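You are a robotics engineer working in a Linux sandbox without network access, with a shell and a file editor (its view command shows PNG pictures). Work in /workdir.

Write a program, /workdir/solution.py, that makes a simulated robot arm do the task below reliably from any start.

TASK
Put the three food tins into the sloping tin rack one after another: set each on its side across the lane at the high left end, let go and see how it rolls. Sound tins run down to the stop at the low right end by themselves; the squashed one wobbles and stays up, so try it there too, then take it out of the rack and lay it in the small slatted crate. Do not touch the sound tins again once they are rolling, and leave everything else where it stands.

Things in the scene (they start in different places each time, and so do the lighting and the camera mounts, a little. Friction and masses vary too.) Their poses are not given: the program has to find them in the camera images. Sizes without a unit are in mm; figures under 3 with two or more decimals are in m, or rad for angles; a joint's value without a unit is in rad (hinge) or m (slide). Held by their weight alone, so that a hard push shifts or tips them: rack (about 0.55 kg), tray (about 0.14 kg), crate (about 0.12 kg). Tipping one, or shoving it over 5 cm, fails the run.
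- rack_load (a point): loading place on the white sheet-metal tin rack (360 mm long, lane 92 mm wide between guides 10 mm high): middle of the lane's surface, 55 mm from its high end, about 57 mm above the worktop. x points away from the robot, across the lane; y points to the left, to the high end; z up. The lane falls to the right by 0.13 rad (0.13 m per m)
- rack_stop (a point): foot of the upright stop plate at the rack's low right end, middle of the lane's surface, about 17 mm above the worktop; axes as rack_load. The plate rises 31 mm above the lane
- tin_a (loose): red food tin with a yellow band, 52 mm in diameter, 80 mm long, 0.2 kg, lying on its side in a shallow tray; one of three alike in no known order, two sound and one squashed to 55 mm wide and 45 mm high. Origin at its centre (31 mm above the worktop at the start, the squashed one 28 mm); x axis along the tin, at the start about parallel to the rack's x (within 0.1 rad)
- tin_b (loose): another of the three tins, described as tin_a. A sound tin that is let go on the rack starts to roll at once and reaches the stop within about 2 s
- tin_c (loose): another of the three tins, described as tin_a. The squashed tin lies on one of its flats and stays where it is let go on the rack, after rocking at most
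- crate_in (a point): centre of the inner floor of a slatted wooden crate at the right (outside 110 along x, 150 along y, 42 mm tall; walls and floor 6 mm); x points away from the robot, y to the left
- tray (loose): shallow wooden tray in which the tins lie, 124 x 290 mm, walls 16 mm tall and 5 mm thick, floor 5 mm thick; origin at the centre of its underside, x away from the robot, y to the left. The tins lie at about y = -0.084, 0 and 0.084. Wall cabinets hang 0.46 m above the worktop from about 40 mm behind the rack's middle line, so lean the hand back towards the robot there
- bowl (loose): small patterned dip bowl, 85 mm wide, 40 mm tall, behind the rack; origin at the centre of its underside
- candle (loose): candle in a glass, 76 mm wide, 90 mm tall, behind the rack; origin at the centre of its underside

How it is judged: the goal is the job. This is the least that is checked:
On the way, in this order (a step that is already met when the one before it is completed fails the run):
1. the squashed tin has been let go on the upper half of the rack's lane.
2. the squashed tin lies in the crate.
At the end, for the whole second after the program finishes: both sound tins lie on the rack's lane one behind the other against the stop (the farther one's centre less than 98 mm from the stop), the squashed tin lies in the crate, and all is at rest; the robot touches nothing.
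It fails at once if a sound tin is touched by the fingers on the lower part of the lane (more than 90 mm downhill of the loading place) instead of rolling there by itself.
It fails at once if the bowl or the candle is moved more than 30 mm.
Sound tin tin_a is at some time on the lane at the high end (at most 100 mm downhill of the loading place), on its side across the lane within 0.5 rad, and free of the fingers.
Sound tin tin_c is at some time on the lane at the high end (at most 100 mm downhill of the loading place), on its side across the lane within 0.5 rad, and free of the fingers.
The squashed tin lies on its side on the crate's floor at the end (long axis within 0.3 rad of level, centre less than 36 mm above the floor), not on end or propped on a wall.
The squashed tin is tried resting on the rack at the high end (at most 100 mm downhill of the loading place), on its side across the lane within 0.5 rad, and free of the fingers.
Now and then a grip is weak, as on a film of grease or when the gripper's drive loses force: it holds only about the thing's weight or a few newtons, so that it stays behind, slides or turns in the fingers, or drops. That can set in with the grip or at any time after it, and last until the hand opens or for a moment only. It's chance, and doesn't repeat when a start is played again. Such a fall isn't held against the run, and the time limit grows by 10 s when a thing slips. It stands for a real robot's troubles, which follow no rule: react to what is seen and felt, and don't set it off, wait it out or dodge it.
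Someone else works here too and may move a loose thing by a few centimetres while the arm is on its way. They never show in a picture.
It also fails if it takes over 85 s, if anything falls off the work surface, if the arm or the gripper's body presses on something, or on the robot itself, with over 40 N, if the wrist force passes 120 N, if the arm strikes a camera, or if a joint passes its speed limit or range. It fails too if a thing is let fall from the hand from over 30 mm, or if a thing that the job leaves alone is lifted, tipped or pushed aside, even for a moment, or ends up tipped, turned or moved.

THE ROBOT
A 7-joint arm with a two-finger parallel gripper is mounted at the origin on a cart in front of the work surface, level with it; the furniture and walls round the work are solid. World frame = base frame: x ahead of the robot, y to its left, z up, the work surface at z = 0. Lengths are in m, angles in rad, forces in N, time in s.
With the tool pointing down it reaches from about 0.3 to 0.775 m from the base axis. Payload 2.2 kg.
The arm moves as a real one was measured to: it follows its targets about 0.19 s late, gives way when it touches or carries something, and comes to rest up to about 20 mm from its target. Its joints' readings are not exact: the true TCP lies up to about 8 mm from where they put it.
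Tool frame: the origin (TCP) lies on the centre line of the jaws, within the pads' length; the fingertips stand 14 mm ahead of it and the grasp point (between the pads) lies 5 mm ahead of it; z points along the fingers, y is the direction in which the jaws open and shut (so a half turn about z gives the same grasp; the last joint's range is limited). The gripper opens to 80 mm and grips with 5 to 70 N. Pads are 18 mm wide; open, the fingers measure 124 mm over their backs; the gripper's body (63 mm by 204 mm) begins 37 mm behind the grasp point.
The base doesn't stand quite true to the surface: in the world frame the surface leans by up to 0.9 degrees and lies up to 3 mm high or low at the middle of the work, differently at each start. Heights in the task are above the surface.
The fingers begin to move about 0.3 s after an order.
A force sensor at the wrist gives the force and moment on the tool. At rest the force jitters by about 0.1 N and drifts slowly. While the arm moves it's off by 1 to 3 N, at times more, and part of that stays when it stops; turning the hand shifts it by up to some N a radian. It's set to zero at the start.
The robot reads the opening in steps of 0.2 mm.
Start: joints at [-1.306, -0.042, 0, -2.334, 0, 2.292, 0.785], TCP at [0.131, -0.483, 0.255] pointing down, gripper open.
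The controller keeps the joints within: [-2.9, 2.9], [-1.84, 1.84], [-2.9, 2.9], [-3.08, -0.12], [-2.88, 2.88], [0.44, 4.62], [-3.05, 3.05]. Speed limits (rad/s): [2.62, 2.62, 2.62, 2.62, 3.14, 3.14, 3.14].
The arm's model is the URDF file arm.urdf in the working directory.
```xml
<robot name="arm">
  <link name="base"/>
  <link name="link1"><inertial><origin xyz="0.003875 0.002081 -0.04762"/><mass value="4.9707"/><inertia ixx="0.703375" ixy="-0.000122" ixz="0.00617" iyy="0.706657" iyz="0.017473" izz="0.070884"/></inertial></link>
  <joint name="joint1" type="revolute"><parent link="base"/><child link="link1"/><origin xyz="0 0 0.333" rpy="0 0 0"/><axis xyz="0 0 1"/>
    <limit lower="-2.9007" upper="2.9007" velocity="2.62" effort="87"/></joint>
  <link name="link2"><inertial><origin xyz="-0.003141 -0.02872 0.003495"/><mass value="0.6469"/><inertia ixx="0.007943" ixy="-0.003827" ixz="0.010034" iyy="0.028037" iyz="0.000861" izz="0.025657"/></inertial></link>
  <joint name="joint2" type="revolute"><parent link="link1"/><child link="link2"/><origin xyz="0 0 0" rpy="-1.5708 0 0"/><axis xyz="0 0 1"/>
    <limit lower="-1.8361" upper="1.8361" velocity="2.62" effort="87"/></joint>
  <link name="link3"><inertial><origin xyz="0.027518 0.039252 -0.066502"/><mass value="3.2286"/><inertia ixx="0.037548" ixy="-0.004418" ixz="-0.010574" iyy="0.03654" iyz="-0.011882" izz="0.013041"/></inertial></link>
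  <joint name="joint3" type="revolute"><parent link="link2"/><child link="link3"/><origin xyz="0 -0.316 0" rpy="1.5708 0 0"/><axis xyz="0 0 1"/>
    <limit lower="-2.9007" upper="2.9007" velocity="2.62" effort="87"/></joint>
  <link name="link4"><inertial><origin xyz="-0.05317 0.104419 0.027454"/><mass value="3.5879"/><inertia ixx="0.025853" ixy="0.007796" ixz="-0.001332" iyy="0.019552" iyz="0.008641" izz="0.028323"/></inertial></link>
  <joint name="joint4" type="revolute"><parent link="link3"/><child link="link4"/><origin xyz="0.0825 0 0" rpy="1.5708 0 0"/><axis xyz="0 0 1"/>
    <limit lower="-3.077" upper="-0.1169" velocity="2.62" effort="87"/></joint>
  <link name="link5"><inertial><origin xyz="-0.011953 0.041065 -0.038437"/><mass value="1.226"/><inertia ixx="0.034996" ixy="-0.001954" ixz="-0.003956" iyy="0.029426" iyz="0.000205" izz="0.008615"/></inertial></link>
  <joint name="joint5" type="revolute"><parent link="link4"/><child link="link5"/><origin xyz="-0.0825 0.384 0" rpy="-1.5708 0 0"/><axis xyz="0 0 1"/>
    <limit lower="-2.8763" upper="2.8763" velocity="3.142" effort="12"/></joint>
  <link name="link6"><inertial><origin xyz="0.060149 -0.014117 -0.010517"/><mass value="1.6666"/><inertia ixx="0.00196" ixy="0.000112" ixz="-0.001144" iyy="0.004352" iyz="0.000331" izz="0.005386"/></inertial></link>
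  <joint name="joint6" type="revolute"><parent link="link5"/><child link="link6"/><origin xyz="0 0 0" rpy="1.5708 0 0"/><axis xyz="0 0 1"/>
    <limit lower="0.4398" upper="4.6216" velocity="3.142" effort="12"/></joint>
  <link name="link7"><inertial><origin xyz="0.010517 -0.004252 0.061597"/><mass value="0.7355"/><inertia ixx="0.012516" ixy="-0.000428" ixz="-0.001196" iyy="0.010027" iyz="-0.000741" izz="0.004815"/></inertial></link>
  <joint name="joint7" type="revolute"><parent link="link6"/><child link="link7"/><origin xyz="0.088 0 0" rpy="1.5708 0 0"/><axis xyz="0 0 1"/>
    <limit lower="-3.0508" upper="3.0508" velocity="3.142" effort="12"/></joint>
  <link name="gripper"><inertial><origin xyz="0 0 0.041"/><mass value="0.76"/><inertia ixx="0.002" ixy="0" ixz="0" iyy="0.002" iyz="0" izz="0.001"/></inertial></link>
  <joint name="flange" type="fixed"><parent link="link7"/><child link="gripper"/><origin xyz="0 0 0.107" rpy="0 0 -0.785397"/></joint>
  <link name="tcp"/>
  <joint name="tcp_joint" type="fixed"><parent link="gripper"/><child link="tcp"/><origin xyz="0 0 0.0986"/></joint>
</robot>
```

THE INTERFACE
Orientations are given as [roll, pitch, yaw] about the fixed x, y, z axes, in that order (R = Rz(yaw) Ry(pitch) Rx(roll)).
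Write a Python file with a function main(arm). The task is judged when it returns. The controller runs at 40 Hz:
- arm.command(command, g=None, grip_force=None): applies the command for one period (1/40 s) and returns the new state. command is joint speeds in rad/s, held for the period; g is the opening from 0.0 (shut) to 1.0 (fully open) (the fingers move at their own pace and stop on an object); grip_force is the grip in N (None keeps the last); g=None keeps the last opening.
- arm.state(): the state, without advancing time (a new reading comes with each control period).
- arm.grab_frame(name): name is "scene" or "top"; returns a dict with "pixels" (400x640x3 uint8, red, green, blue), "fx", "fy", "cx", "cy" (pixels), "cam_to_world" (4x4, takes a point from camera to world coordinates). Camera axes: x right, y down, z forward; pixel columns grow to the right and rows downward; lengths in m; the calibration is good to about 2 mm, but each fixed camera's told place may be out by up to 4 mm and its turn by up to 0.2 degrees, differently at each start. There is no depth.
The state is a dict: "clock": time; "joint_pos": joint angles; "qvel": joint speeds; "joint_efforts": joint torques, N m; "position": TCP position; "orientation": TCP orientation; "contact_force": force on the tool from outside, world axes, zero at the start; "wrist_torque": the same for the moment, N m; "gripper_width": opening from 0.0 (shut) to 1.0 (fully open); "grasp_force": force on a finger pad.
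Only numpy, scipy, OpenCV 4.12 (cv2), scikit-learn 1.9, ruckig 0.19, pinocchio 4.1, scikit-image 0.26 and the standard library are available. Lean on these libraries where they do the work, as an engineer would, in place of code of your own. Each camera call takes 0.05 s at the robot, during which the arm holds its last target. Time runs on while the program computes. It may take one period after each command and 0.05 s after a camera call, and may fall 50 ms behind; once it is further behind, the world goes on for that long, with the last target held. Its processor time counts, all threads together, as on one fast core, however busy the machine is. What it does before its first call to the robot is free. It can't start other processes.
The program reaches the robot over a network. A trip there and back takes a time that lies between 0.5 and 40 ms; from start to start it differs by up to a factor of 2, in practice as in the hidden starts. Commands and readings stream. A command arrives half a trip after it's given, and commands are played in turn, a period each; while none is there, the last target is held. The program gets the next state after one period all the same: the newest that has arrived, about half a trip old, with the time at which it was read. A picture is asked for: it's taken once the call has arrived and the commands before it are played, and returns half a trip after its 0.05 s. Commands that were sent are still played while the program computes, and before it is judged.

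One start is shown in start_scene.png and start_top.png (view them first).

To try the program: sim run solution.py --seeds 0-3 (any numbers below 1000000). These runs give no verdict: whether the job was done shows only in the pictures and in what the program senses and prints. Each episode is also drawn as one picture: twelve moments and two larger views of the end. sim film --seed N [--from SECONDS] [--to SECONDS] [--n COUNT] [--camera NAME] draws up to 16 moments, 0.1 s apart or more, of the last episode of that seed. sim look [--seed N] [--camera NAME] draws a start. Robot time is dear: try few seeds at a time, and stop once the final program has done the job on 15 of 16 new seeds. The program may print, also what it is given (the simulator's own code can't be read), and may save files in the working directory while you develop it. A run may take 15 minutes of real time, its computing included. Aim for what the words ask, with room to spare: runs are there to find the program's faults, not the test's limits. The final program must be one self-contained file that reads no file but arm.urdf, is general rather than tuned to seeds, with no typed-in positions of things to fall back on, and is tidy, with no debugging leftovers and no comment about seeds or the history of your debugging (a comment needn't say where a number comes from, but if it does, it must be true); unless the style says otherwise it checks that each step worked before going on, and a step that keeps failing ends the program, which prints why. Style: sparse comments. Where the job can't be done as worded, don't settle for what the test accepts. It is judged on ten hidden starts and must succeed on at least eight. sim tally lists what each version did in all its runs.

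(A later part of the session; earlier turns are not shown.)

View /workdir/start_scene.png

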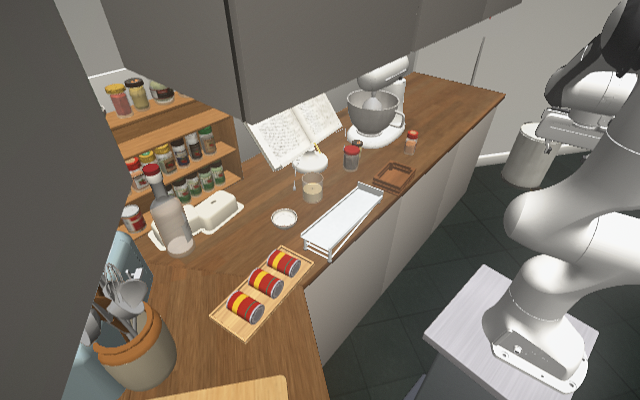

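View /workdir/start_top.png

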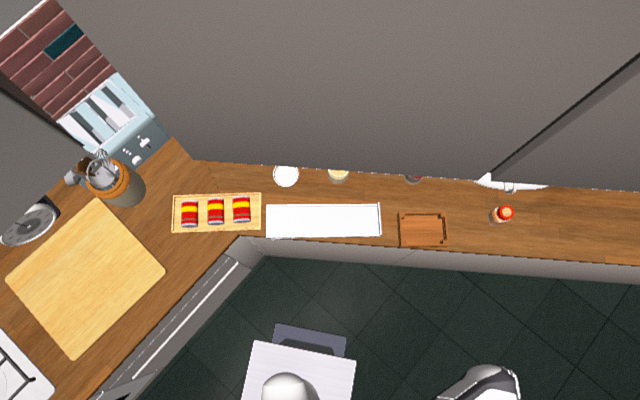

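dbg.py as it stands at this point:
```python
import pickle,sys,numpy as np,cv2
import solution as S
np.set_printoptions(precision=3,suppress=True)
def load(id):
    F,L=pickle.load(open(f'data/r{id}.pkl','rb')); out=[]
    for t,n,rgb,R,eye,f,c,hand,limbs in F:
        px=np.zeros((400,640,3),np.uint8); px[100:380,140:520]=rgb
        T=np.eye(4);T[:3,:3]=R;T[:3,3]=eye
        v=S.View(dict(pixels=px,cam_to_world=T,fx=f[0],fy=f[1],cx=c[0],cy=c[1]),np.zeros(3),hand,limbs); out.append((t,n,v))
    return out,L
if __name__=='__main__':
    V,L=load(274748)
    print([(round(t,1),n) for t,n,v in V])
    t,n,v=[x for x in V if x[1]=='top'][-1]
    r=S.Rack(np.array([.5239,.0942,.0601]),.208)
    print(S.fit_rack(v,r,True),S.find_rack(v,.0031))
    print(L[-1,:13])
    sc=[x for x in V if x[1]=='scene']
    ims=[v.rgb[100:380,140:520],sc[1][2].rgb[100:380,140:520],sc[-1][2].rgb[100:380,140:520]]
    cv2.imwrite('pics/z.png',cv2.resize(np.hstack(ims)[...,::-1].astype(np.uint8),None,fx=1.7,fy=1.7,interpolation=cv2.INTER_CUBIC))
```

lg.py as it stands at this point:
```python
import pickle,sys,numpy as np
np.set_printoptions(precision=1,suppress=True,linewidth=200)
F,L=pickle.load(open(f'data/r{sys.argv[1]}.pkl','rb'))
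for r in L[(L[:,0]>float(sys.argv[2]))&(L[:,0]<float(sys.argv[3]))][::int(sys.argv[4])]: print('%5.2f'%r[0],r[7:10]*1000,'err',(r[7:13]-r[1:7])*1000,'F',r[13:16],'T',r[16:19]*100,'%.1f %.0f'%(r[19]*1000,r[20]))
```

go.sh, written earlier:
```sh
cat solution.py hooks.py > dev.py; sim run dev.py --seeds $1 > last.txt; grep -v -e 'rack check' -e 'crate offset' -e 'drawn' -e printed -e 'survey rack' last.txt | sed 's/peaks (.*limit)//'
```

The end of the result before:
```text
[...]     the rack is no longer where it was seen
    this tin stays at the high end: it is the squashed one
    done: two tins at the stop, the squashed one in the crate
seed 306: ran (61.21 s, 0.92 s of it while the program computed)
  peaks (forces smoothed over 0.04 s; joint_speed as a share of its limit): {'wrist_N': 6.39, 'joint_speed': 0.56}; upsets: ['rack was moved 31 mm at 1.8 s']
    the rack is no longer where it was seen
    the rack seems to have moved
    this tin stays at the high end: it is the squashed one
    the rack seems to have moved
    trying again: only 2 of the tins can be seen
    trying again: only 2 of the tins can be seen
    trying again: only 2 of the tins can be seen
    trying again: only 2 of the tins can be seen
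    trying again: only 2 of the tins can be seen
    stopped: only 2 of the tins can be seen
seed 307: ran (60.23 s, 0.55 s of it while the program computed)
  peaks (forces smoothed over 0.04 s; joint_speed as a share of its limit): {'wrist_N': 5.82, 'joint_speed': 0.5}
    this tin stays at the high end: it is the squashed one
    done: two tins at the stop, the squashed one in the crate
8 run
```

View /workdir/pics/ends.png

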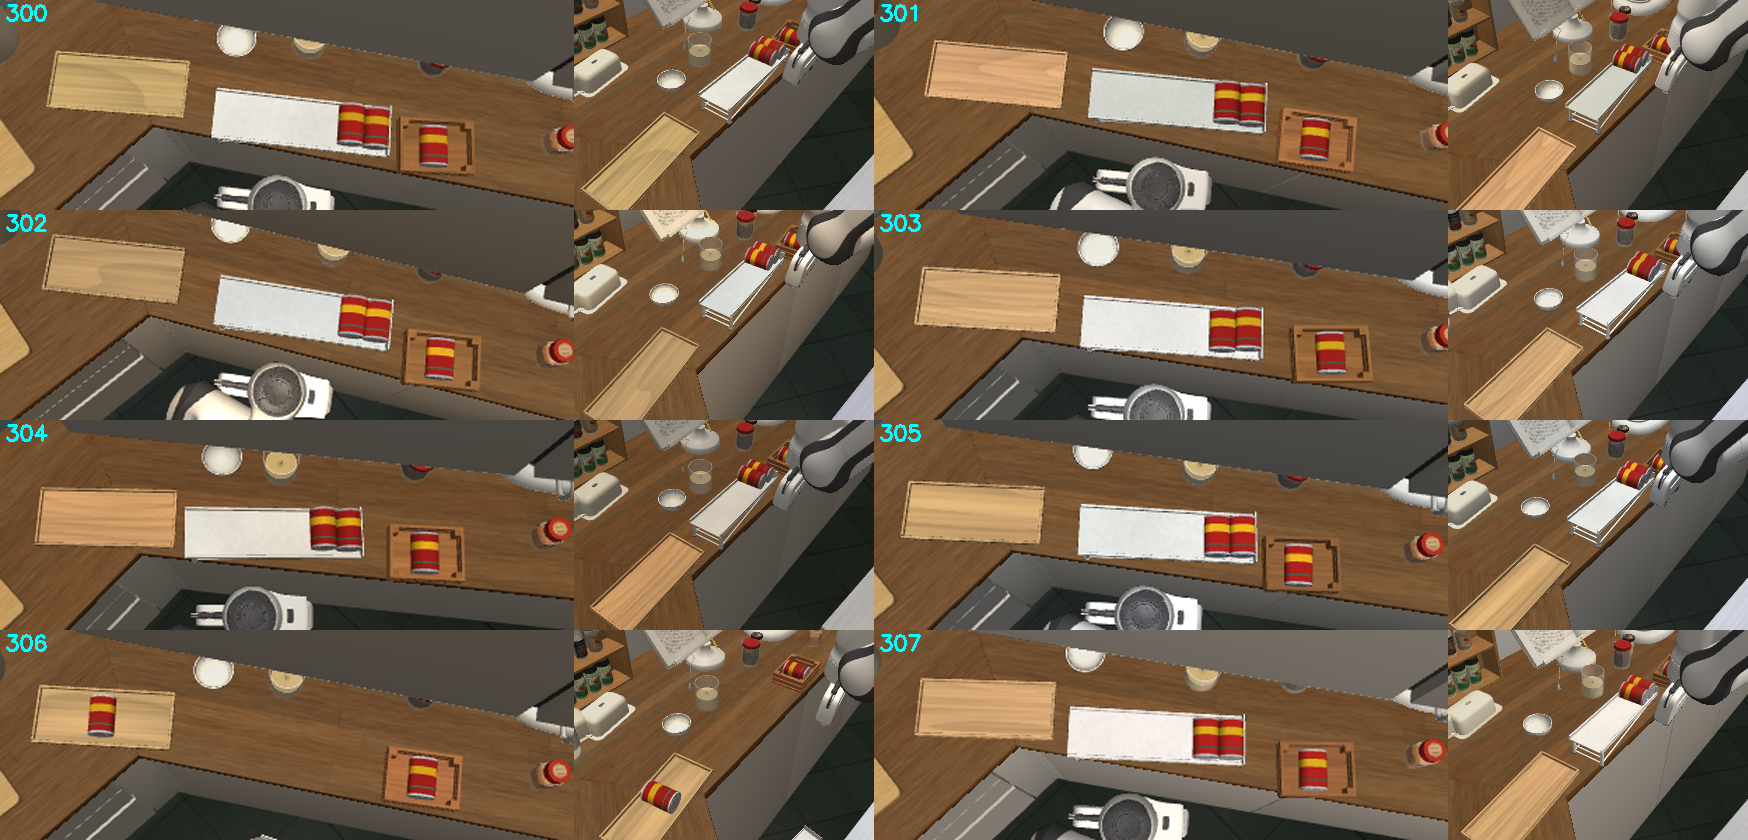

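```bash
cd /workdir && grep 'seed 306 drawn' f3.txt; sim film --seed 306 --from 0 --to 60 --n 16 --camera top; sim film --seed 306 --from 49 --to 55 --n 16 --camera scene
```

```text
seed 306 drawn, picture: /workdir/pics/film_63_306.png
picture: /workdir/pics/part_6_306.png
picture: /workdir/pics/part_7_306.png
```

View /workdir/pics/part_6_306.png

View /workdir/pics/part_7_306.png

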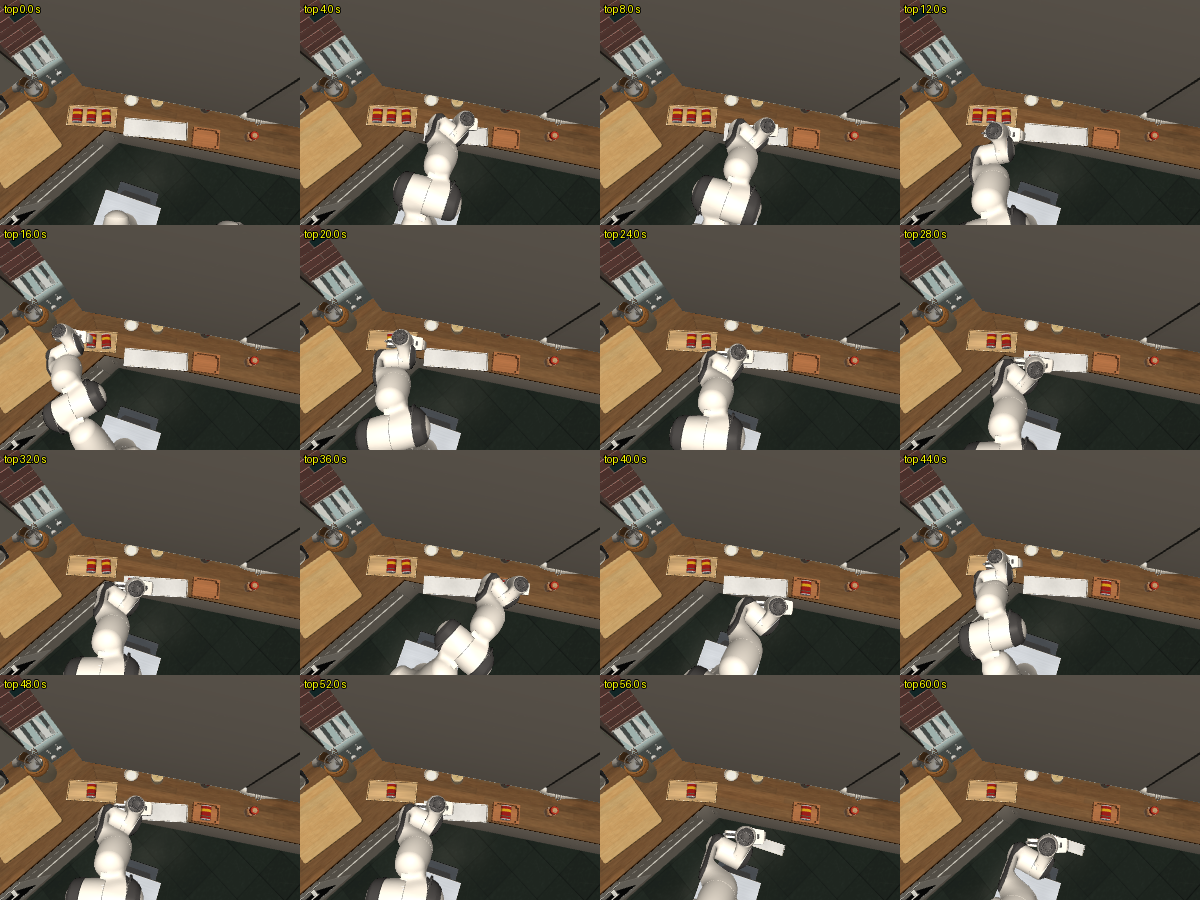

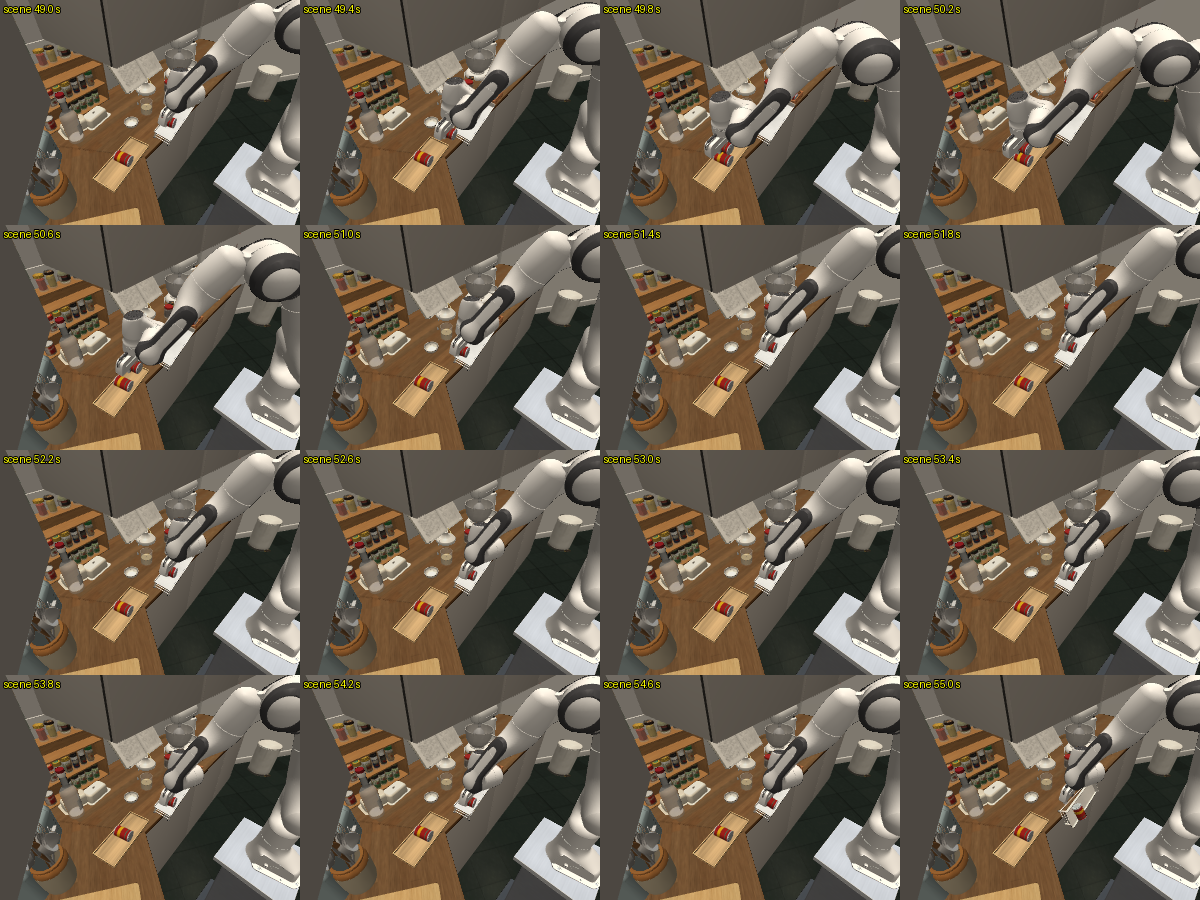

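```bash
cd /workdir && sim tally | tail -4; sh go.sh 306 > /dev/null; cat last.txt
```

```text
version 14, solution.py: 8 runs, on seeds 200-207; peak wrist force 7 N, highest fall 0 mm, largest shift of a thing to be left alone 0 mm
version 15, dev.py: 1 runs, on seeds 205; peak wrist force 8 N, highest fall 0 mm, largest shift of a thing to be left alone 0 mm
version 16, dev.py: 1 runs, on seeds 203; peak wrist force 5 N, highest fall 0 mm, largest shift of a thing to be left alone 0 mm
version 17, solution.py as it stands: 8 runs, on seeds 300-307; peak wrist force 6 N, highest fall 882 mm, largest shift of a thing to be left alone 0 mm
seed 306: ran (61.27 s, 0.95 s of it while the program computed)
  peaks (forces smoothed over 0.04 s; joint_speed as a share of its limit): {'wrist_N': 6.34, 'joint_speed': 0.56}; upsets: ['rack was moved 31 mm at 1.8 s']
  printed:
    id 299634
            rack check [-2.  -6.1  0. ]
            rack check None
    the rack is no longer where it was seen
            rack check [0.1 0.3 0. ]
      8.9 worktop 4.6 [-0.2 -3.2  4.6] [0.2 3.2 4.6]
            crate [ 587.7 -292.4   10.6] 0.172
     10.6 survey rack [489.4 104.4  61.6] 0.247 crate [ 587.7 -292.4   10.6]
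            0 [512.7 376.5  37.8] y0.29 p0.000 r0.00 sq-0.16 mf0.033  [ 89.2 252.8 -57. ]
            1 [489.4 455.9  35.8] y0.30 p0.000 r0.00 sq0.90 mf0.034  [ 86.  334.6 -69.7]
            2 [535.7 292.6  36.2] y0.39 p0.000 r0.00 sq-0.36 mf0.032  [ 90.9 166.4 -47.4]
            scene fit [0.1 0.2 0. ] dp 0.000 mf 0.021
     16.5 picked 1 w 54.4 F 45 [ 0.2  0.  -3.5] y0.00 p0.099 r0.00 sq1.00 mf0.034
            scene fit [-0.2 -2.9  0.4] dp 0.010 mf 0.030
            scene fit [ 0.1 -3.3  0.3] dp 0.000 mf 0.030
            rack check None
    the rack seems to have moved
            scene fit [-0.6 -2.1  0.3] dp 0.013 mf 0.030
            scene fit [-0.2 -2.7  0.3] dp 0.000 mf 0.031
     24.5 set_down [-0.  -0.1 -2. ] lane [-0.5 -0.4 22.7]
            crate [ 588.9 -292.2   10.6] 0.169
     27.0 survey rack [473.3 102.4  61.6] 0.269 crate [ 588.9 -292.2   10.6]
            1 [465.2  96.2  75.5] y0.23 p-0.198 r0.13 sq1.00 mf0.027 lane [-9.5 -2.  14.4]
    this tin stays at the high end: it is the squashed one
            scene fit [0.6 0.7 0. ] dp 0.000 mf 0.026
     31.3 picked 1 w 54.4 F 45 [-1.3 -0.  -3.7] y0.00 p0.100 r0.00 sq1.00 mf0.027
            scene fit [0.8 0.5 0. ] dp 0.013 mf 0.036
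            scene fit [1.1 0.1 0. ] dp 0.000 mf 0.036
            crate [ 587.7 -292.4   10.6] 0.169
     37.6 set_down [ 0.5 -0.5 -3.1] lane [   5.8 -411.7   25.8]
            crate [ 587.8 -292.4   10.6] 0.169
     40.9 survey rack [473.5 102.4  61.6] 0.269 crate [ 587.8 -292.4   10.6]
            1 [ 588.2 -292.1   33.6] y0.17 p0.000 r0.00 sq1.00 mf0.035 crate [ 0.5  0.3 23. ]
            scene fit [0.5 0.2 0. ] dp 0.000 mf 0.022
     46.3 picked 2 w 51.2 F 45 [-0.   0.  -1.6] y-0.00 p0.099 r-0.00 sq0.00 mf0.034
            scene fit [ 0.1 -2.4  0.4] dp 0.004 mf 0.030
            scene fit [ 0.3 -2.6  0.2] dp 0.000 mf 0.030
            rack check None
    the rack seems to have moved
            scene fit [-0.2 -2.3  0.3] dp 0.004 mf 0.028
            scene fit [-0.1 -2.6  0.2] dp 0.000 mf 0.028
     54.2 set_down [ 2.  -0.4 -2.3] lane [ 1.7 -0.7 24.1]
            crate [ 588.2 -292.5   10.6] 0.170
    trying again: only 2 of the tins can be seen
            crate [ 588.2 -292.5   10.6] 0.170
    trying again: only 2 of the tins can be seen
            crate [ 588.2 -292.5   10.6] 0.170
    trying again: only 2 of the tins can be seen
            crate [ 588.2 -292.5   10.6] 0.170
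    trying again: only 2 of the tins can be seen
            crate [ 588.2 -292.5   10.6] 0.170
    trying again: only 2 of the tins can be seen
            crate [ 588.2 -292.5   10.6] 0.170
    stopped: only 2 of the tins can be seen
    clock 59.9667
seed 306 drawn, picture: /workdir/pics/film_64_306.png
1 run
```

```bash
cd /workdir && cat > dbg3.py <<'E'
from dbg import *
V,L=load(299634)
def plan(v,z,step=.0008):
    X,Y=np.meshgrid(np.arange(.68,.38,-step),np.arange(.3,-.42,-step),indexing='ij')
    return v.sample(v.rgb,np.stack([X,Y,0*X+z],-1))[...,::-1].astype(np.uint8)
T=[x for x in V if x[1]=='top']; print([round(t[0],1) for t in T])
Sc=[x for x in V if x[1]=='scene']; print([round(t[0],1) for t in Sc])
pick=lambda A,t:min(A,key=lambda a:abs(a[0]-t))[2]
a=np.vstack([plan(pick(T,t),.004) for t in (0,10.6,40.9)])
b=np.vstack([cv2.resize(pick(Sc,t).rgb[170:270,250:430,::-1].astype(np.uint8),None,fx=3.75,fy=3.75,interpolation=cv2.INTER_CUBIC) for t in (0,10.6,40.9)])
h=min(len(a),len(b)); cv2.imwrite('pics/z.png',np.hstack([a[:h],b[:h]]))
E
python3 dbg3.py; python3 lg.py 299634 23.6 26 3;  python3 lg.py 299634 7.8 9.4 3
```

View /workdir/pics/z.png

```text
[0.1, 5.4, 10.4, 10.6, 20.6, 26.7, 27.0, 32.8, 40.7, 40.9, 50.0, 56.4, 56.6, 57.0, 57.3, 57.6, 57.9, 58.2, 58.5, 58.9, 59.1, 59.5, 59.8]
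[0.1, 4.0, 7.8, 10.6, 13.1, 19.0, 19.3, 22.3, 27.0, 28.2, 32.8, 40.9, 42.9, 48.4, 48.7, 51.8, 56.6, 57.3, 57.9, 58.5, 59.1, 59.8]
23.62 [488.9 101.  100.6] err [-0.9 -0.1  0.   1.1 -2.2  0.6] F [-0.9 -1.  -1.7] T [-25.6  17.8   2.6] 54.4 45
23.70 [488.2 100.8  99. ] err [-1.6 -0.3 -0.4  1.  -5.2  0.7] F [-1.  -0.7 -1.5] T [-24.4  14.3   2.3] 54.4 45
23.77 [488.1 100.7  97.2] err [-1.7 -0.4 -0.7  0.2 -6.8  0.3] F [-0.8 -0.8 -1.3] T [-24.7  13.6   1.8] 54.4 45
23.85 [488.5 100.6  95.6] err [-1.3 -0.4 -0.8 -1.3 -6.  -0.2] F [-0.8 -0.5 -2. ] T [-24.2  12.1   2. ] 54.4 45
23.93 [489.2 100.8  94.4] err [-0.6 -0.3 -0.5 -1.7 -4.  -0.3] F [-1.1 -0.8 -1.8] T [-23.8  11.5   1.5] 54.4 45
24.00 [489.7 101.   93.5] err [-0.1 -0.   0.1 -1.4 -2.4 -0.1] F [-0.9 -0.7 -1.5] T [-23.7  10.8   2. ] 54.4 45
24.07 [489.9 101.2  92.5] err [ 0.1  0.1  0.6 -1.1 -1.6  0.3] F [-1.  -0.6 -1.5] T [-23.9  11.    2.5] 54.4 45
24.15 [489.8 101.3  91.4] err [-0.   0.2  1.  -0.6 -1.1  0.4] F [-0.9 -0.5 -1.5] T [-23.7  12.4   2.1] 54.4 45
24.23 [489.6 101.2  90.2] err [-0.2  0.2  1.3 -0.5 -0.9  0.4] F [-1.  -0.5 -1.1] T [-24.   13.1   2.3] 54.4 45
24.30 [489.6 101.1  88.8] err [-0.2  0.1  1.4 -0.4 -0.6  0.3] F [-0.8 -0.5 -1.4] T [-24.2  13.2   1.4] 54.4 45
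24.38 [489.5 101.   87.2] err [-0.3 -0.1  1.3 -0.4 -0.6  0.1] F [-1.  -0.7 -1.7] T [-24.6  11.9   3.3] 54.4 45
24.45 [489.6 101.   85.5] err [-0.2 -0.1  1.1 -0.4 -0.5  0. ] F [-0.9 -0.6 -1.8] T [-24.4  13.6   1.4] 54.4 45
24.52 [489.8 101.   84. ] err [-0.  -0.1  1.1 -0.4  0.  -0.1] F [-2.1 -1.1  2.2] T [-22.5  24.4   4.3] 54.4 45
24.60 [490.8 101.   84.2] err [ 1.  -0.   0.1 -0.4  3.4 -0.1] F [-1.1 -1.3  0.9] T [-26.4  16.5   2.5] 54.4 45
24.68 [490.9 101.   84.3] err [ 1.1  0.   0.3 -0.3  3.8 -0.1] F [-0.9 -0.8 -1.5] T [-24.1  12.4   2.6] 54.4 45
24.75 [491.1 101.1  84.8] err [ 1.3  0.1  0.8  0.5  4.8 -0.4] F [-1.1 -0.9 -1.3] T [-24.2  13.8   2.5] 54.4 45
24.82 [491.3 101.1  85.3] err [ 1.5  0.2  1.2  1.   5.6 -0.7] F [-0.8 -0.5 -1.3] T [-24.4  13.4   2.6] 54.4 45
24.90 [491.2 101.1  85.2] err [ 1.4  0.1  1.2  1.   5.1 -0.8] F [-0.8 -0.6 -0.1] T [-19.9   9.    1.4] 58.5 0
24.98 [491.  101.2  85.2] err [ 1.2  0.2  1.1  0.9  4.2 -0.5] F [-1.  -0.5 -0.2] T [-19.7  11.1   2.5] 65.1 0
25.05 [490.8 101.3  85. ] err [ 1.   0.3  1.   0.7  3.1 -0. ] F [-0.9 -0.7 -0.2] T [-19.8  11.5   3.2] 67.8 0
25.12 [490.7 101.3  85. ] err [0.9 0.4 0.  0.5 2.5 0.2] F [-0.9 -0.7 -0.2] T [-19.5  12.4   1.8] 68.3 0
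25.20 [490.8 101.2  85.5] err [ 1.4  1.1 -4.3  0.2  3.3 -0.1] F [-1.1 -0.2 -1.4] T [-19.8  14.    1.8] 68.3 0
25.27 [491.2 100.3  89.9] err [ 2.3  1.6 -8.9 -0.   6.9 -1.8] F [-0.8 -0.5 -1.7] T [-21.1  10.7   2. ] 68.3 0
25.35 [490.9  98.8  99.2] err [  2.8   1.8 -10.8  -0.    7.9  -2.8] F [-1.7 -0.7 -1.6] T [-20.8  10.3   1.6] 68.5 0
25.43 [489.8  96.8 111.8] err [ 2.3  1.3 -8.3 -0.5  5.1 -2.4] F [-0.6 -0.3 -0.5] T [-20.4  10.    2.1] 68.5 0
25.50 [488.2  94.8 124. ] err [ 1.1  0.2 -2.4 -1.4  1.  -1.1] F [ 0.1 -0.4  0.8] T [-19.9   9.7   2.1] 68.5 0
25.57 [486.6  93.3 132.3] err [-0.3 -1.   3.9 -2.  -1.5  0.6] F [-0.9 -0.7  1.7] T [-22.1  11.3   2. ] 68.5 0
25.65 [485.4  92.9 134.6] err [-1.5 -1.3  6.1 -1.9 -1.7  1.4] F [-0.9 -0.8  1.8] T [-19.3  10.3   4.7] 68.5 0
25.73 [484.8  93.4 132.1] err [-1.8 -0.6  3.6 -2.  -3.9  2.1] F [-0.5 -0.9 -0.1] T [-18.6   9.7   1.8] 68.5 0
25.80 [484.6  93.7 129. ] err [ 0.6  1.9 -0.2 -1.5 -4.2  3.3] F [-0.2 -0.4 -0.5] T [-14.4   3.8   0.7] 68.5 0
25.88 [482.9  92.2 127.4] err [ 5.4  5.8 -3.5 -0.5 -3.3  6.1] F [ 0.7  0.2 -1. ] T [-10.4  -2.8   1.2] 68.5 0
25.95 [477.4  87.  128.2] err [10.7  9.7 -5.4  0.  -1.3  9.3] F [ 0.9 -0.  -1.1] T [-7.3 -2.7  1.5] 68.5 0
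 7.84 [539.9 -16.8  73.9] err [-0.6  0.2 -0.   1.1 -0.9  0.8] F [-1.  -0.5 -0. ] T [-21.1  11.5   2.5] 0.5 0
 7.92 [539.  -16.7  72.9] err [-1.4  0.3 -0.3  1.3 -3.   1.4] F [-1.3 -0.4  0.2] T [-19.5  15.8   3.7] 0.5 0
 7.99 [538.7 -16.7  71.8] err [-1.7  0.3 -0.   1.1 -4.5  1.7] F [-1.  -0.4  0. ] T [-20.5  11.1   2.3] 0.5 0
 8.07 [538.9 -16.8  70.4] err [-1.5  0.1  0.   0.1 -4.9  1.5] F [-1.3 -0.7 -0.1] T [-20.9  11.8   2.4] 0.5 0
 8.14 [539.5 -17.   69. ] err [-0.9 -0.1  0.1 -1.3 -4.   0.9] F [-0.8 -0.8 -0. ] T [-20.4  11.1   1.6] 0.5 0
 8.22 [540.  -17.1  67.7] err [-0.4 -0.1  0.3 -1.7 -2.7  0.5] F [-1.  -0.3  0.3] T [-21.1  11.    2.8] 0.5 0
 8.29 [540.3 -17.   66.5] err [-0.1 -0.   0.6 -1.3 -1.6  0.5] F [-1.  -0.4  0.2] T [-19.7  10.3   2.3] 0.5 0
 8.37 [540.4 -16.9  65.2] err [ 0.   0.1  0.8 -1.  -1.2  0.5] F [-0.9 -0.5  0.1] T [-20.1  11.3   2.5] 0.5 0
 8.44 [540.4 -16.8  63.8] err [-0.   0.2  1.  -0.6 -0.9  0.6] F [-0.9 -0.4  0.2] T [-20.4  11.3   2.5] 0.5 0
 8.52 [540.3 -16.7  62.4] err [-0.1  0.2  1.  -0.4 -0.8  0.5] F [-1.1 -0.5 -0.1] T [-20.4  11.5   2.7] 0.5 0
 8.59 [540.3 -16.8  60.9] err [-0.2  0.2  1.  -0.3 -0.7  0.3] F [-0.7 -0.7  0. ] T [-19.8  11.5   2.8] 0.5 0
 8.67 [540.3 -16.8  59.4] err [-0.2  0.1  1.  -0.3 -0.6  0.2] F [-1.  -0.4  0.1] T [-20.   11.3   2.5] 0.5 0
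 8.74 [540.3 -16.9  57.9] err [-0.1  0.   1.  -0.2 -0.5  0.2] F [-1.  -0.4  0.1] T [-20.3  11.    1.7] 0.5 0
 8.82 [540.3 -17.   56.4] err [-0.1  0.   1.  -0.2 -0.3  0.2] F [-0.8 -0.3  0.1] T [-19.9  10.3   2.3] 0.5 0
 8.89 [540.4 -16.9  54.8] err [-0.   0.   0.9 -0.2 -0.3  0.2] F [-1.  -0.4  0.8] T [-16.   14.5   2.4] 0.5 1
 8.97 [540.7 -16.9  54.6] err [ 0.1  0.   0.1 -0.1  0.5  0.2] F [-3.4 -0.9  4.9] T [-6.5 68.5 11.9] 0.5 2
 9.04 [540.6 -16.9  54.6] err [ 0.1 -0.  -1.8 -0.1  0.8  0.7] F [-3.3 -0.9  4.3] T [-9.4 64.1 10.5] 0.5 2
 9.12 [541.4 -17.   56.5] err [ 0.8 -0.1 -6.4  0.6  3.7 -0.7] F [-0.8 -0.5 -1.6] T [-20.8  16.9   3.3] 0.5 0
 9.19 [543.  -17.3  63.1] err [  2.5  -0.5 -11.1   1.4   9.2  -4.5] F [-0.7 -0.7 -1.4] T [-23.8  11.1   1.6] 0.5 0
 9.27 [544.1 -17.3  75. ] err [  3.5  -0.4 -13.4   1.7  10.9  -6. ] F [-0.6 -0.9 -1. ] T [-23.   10.5   2. ] 1.1 0
 9.34 [544.  -17.2  90.8] err [  3.5  -0.3 -12.2   1.    8.4  -4.9] F [-0.7 -0.7 -0.4] T [-20.9   9.9   2.1] 6.6 0
```

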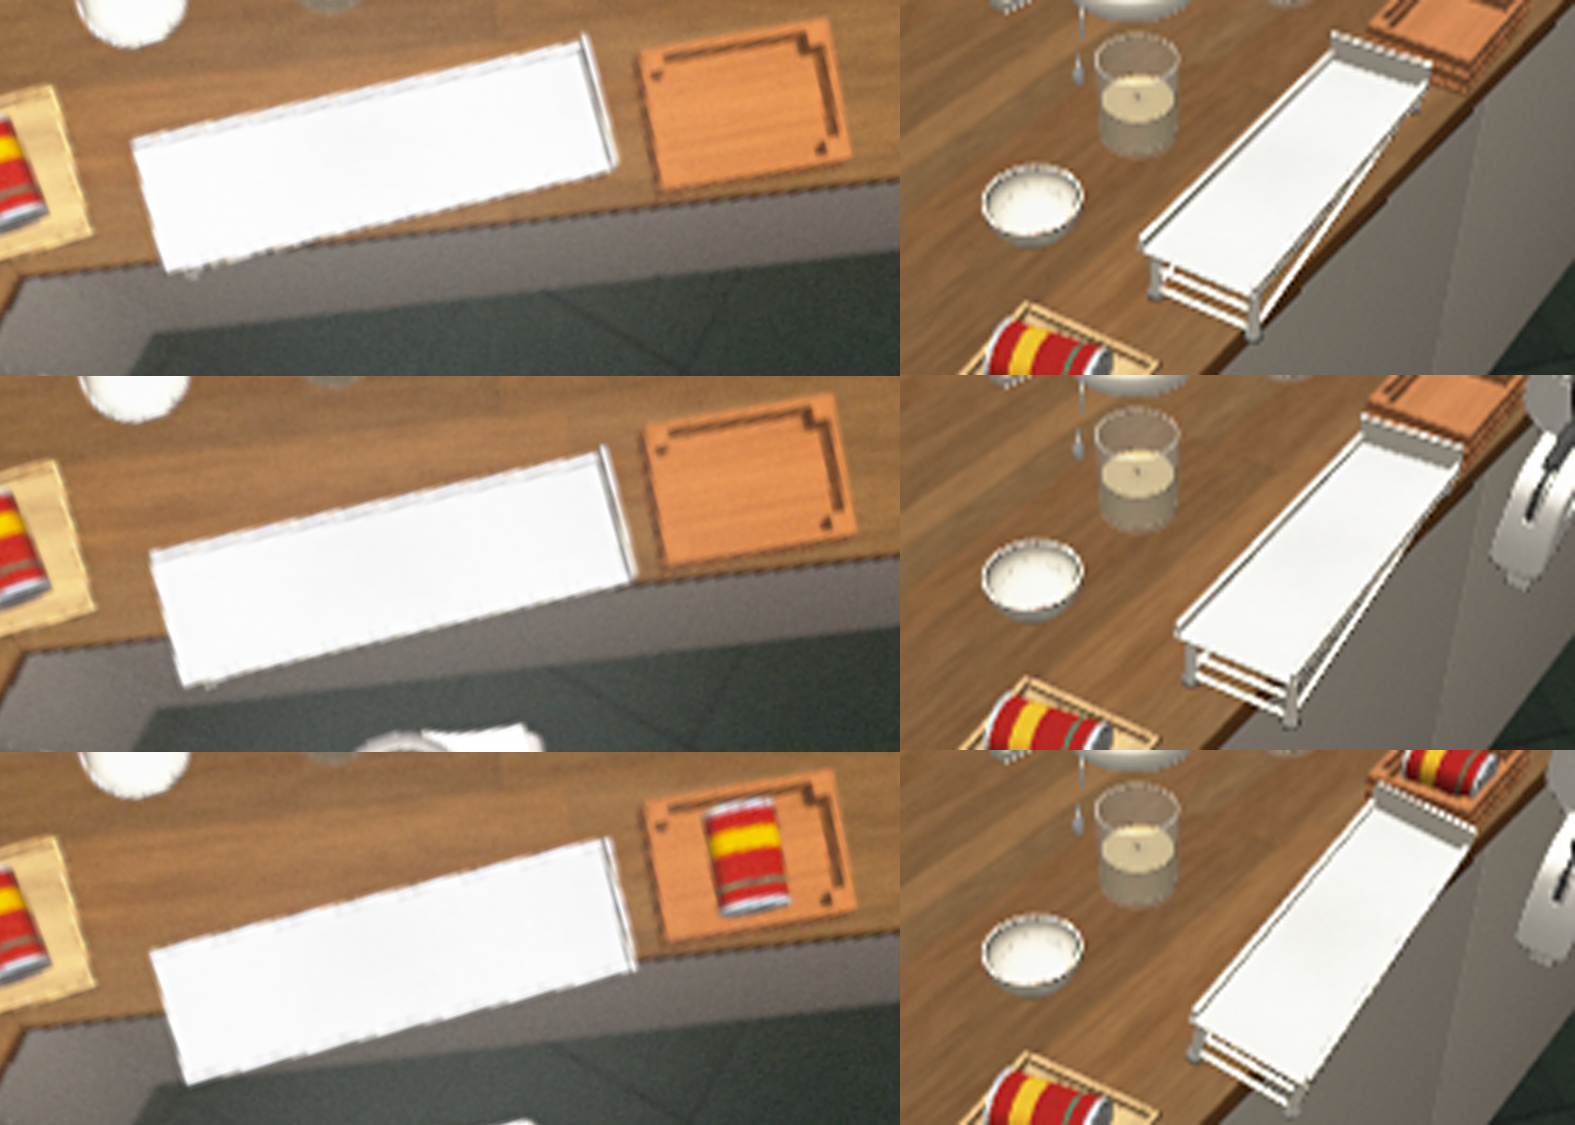

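```bash
cd /workdir && cat > dbg4.py <<'E'
from dbg import *
import glob
from scipy.stats import siegelslopes
def find_edge(top, rack, worktop):
    X, Y = np.meshgrid(np.arange(-0.16, 0.06, 0.001), np.arange(-0.5, 0.08, 0.01), indexing="ij")
    grid = np.r_[rack.place[:2], worktop] + np.stack([X, Y, 0 * X], -1) @ S.rot(rack.yaw).T
    red, _, blue = np.moveaxis(top.sample(top.rgb, grid), -1, 0)
    wood = (red - blue > 0.35 * red) & (red > 40)
    front = grid[wood.argmax(0), np.arange(X.shape[1])][wood.any(0)]
    s,i=siegelslopes(front[:, 0], front[:, 1])
    return s,i,front
def rep(name,v,w):
    r=S.find_rack(v,w,None); s,i,f=find_edge(v,r,w)
    feet=r.world([[-.044,.04,0],[-.044,-.29,0]]); res=f[:,0]-s*f[:,1]-i
    print(name,r.place,round(r.yaw,2),'edge %.3f %.4f'%(s,i),'inl',(abs(res)<.002).mean().round(2),'foot in by',((feet[:,0]-s*feet[:,1]-i)*1000).round(0))
    X,Y=np.meshgrid(np.arange(.09,-.09,-.0006),np.arange(.11,-.07,-.0006),indexing='ij')
    g=np.stack([X+r.place[0],Y+r.place[1],0*X+w],-1); im=v.sample(v.rgb,g)[...,::-1].astype(np.uint8).copy()
    im[(abs(g[...,0]-s*g[...,1]-i)<.0004)&(np.arange(X.shape[1])%10<3)]=(0,255,0); im[np.linalg.norm(g[...,:2]-feet[0,:2],axis=-1)<.002]=(0,0,255)
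    ims.append(im)
ims=[]
for f in sorted(glob.glob('data/s*.pkl')):
    d=pickle.load(open(f,'rb'))
    fr=d['top'] if isinstance(d,dict) else d[1]
    if isinstance(fr,list): fr=fr[0]
    rep(f,S.View(fr,np.zeros(3),np.array([.13,-.48,.25,0,0,0]),[]),0)
for id in (299634,274748,266917,257653):
    V,L=load(id); T=[x for x in V if x[1]=='top']
    for k in (0,1): rep((id,round(T[k][0])),T[k][2],0)
cv2.imwrite('pics/z.png',np.vstack([np.hstack(ims[i:i+6]) for i in (0,6,12)]))
E
python3 dbg4.py
```

View /workdir/pics/z.png

```text
data/s273885.pkl [0.516 0.128 0.057] 0.2 edge -0.115 0.4819 inl 1.0 foot in by [ 2. 30.]
data/s278680.pkl [0.525 0.143 0.057] 0.21 edge -0.110 0.4880 inl 0.93 foot in by [ 5. 38.]
data/s283923.pkl [0.517 0.113 0.057] 0.24 edge -0.115 0.4876 inl 0.93 foot in by [-7. 33.]
data/s284993.pkl [0.527 0.121 0.057] 0.2 edge -0.112 0.4916 inl 1.0 foot in by [ 1. 30.]
data/s285647.pkl [0.518 0.15  0.057] 0.25 edge -0.116 0.4868 inl 1.0 foot in by [-1. 42.]
data/s287587.pkl [0.527 0.12  0.057] 0.24 edge -0.114 0.4924 inl 1.0 foot in by [-1. 41.]
data/s295949.pkl [0.522 0.148 0.057] 0.21 edge -0.114 0.4870 inl 0.89 foot in by [ 4. 37.]
data/s301626.pkl [0.523 0.122 0.057] 0.22 edge -0.114 0.4895 inl 1.0 foot in by [-1. 35.]
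data/s306030.pkl [0.529 0.116 0.057] 0.2 edge -0.109 0.4901 inl 0.94 foot in by [ 3. 33.]
data/s317296.pkl [0.525 0.134 0.057] 0.2 edge -0.111 0.4861 inl 1.0 foot in by [ 6. 35.]
(299634, 0) [0.518 0.119 0.057] 0.25 edge -0.107 0.4918 inl 0.98 foot in by [-10.  35.]
(299634, 5) [0.489 0.104 0.057] 0.25 edge -0.104 0.4923 inl 0.87 foot in by [-42.   5.]
(274748, 0) [0.524 0.116 0.057] 0.21 edge -0.114 0.4873 inl 1.0 foot in by [ 2. 34.]
(274748, 5) [0.524 0.094 0.057] 0.21 edge -0.114 0.4889 inl 1.0 foot in by [-3. 29.]
(266917, 0) [0.523 0.129 0.057] 0.21 edge -0.115 0.4881 inl 0.98 foot in by [ 2. 35.]
(266917, 5) [0.538 0.103 0.057] 0.21 edge -0.116 0.4913 inl 1.0 foot in by [11. 44.]
(257653, 0) [0.523 0.102 0.057] 0.23 edge -0.113 0.4864 inl 1.0 foot in by [-1. 37.]
(257653, 7) [0.525 0.103 0.057] 0.23 edge -0.112 0.4881 inl 1.0 foot in by [-1. 37.]
```

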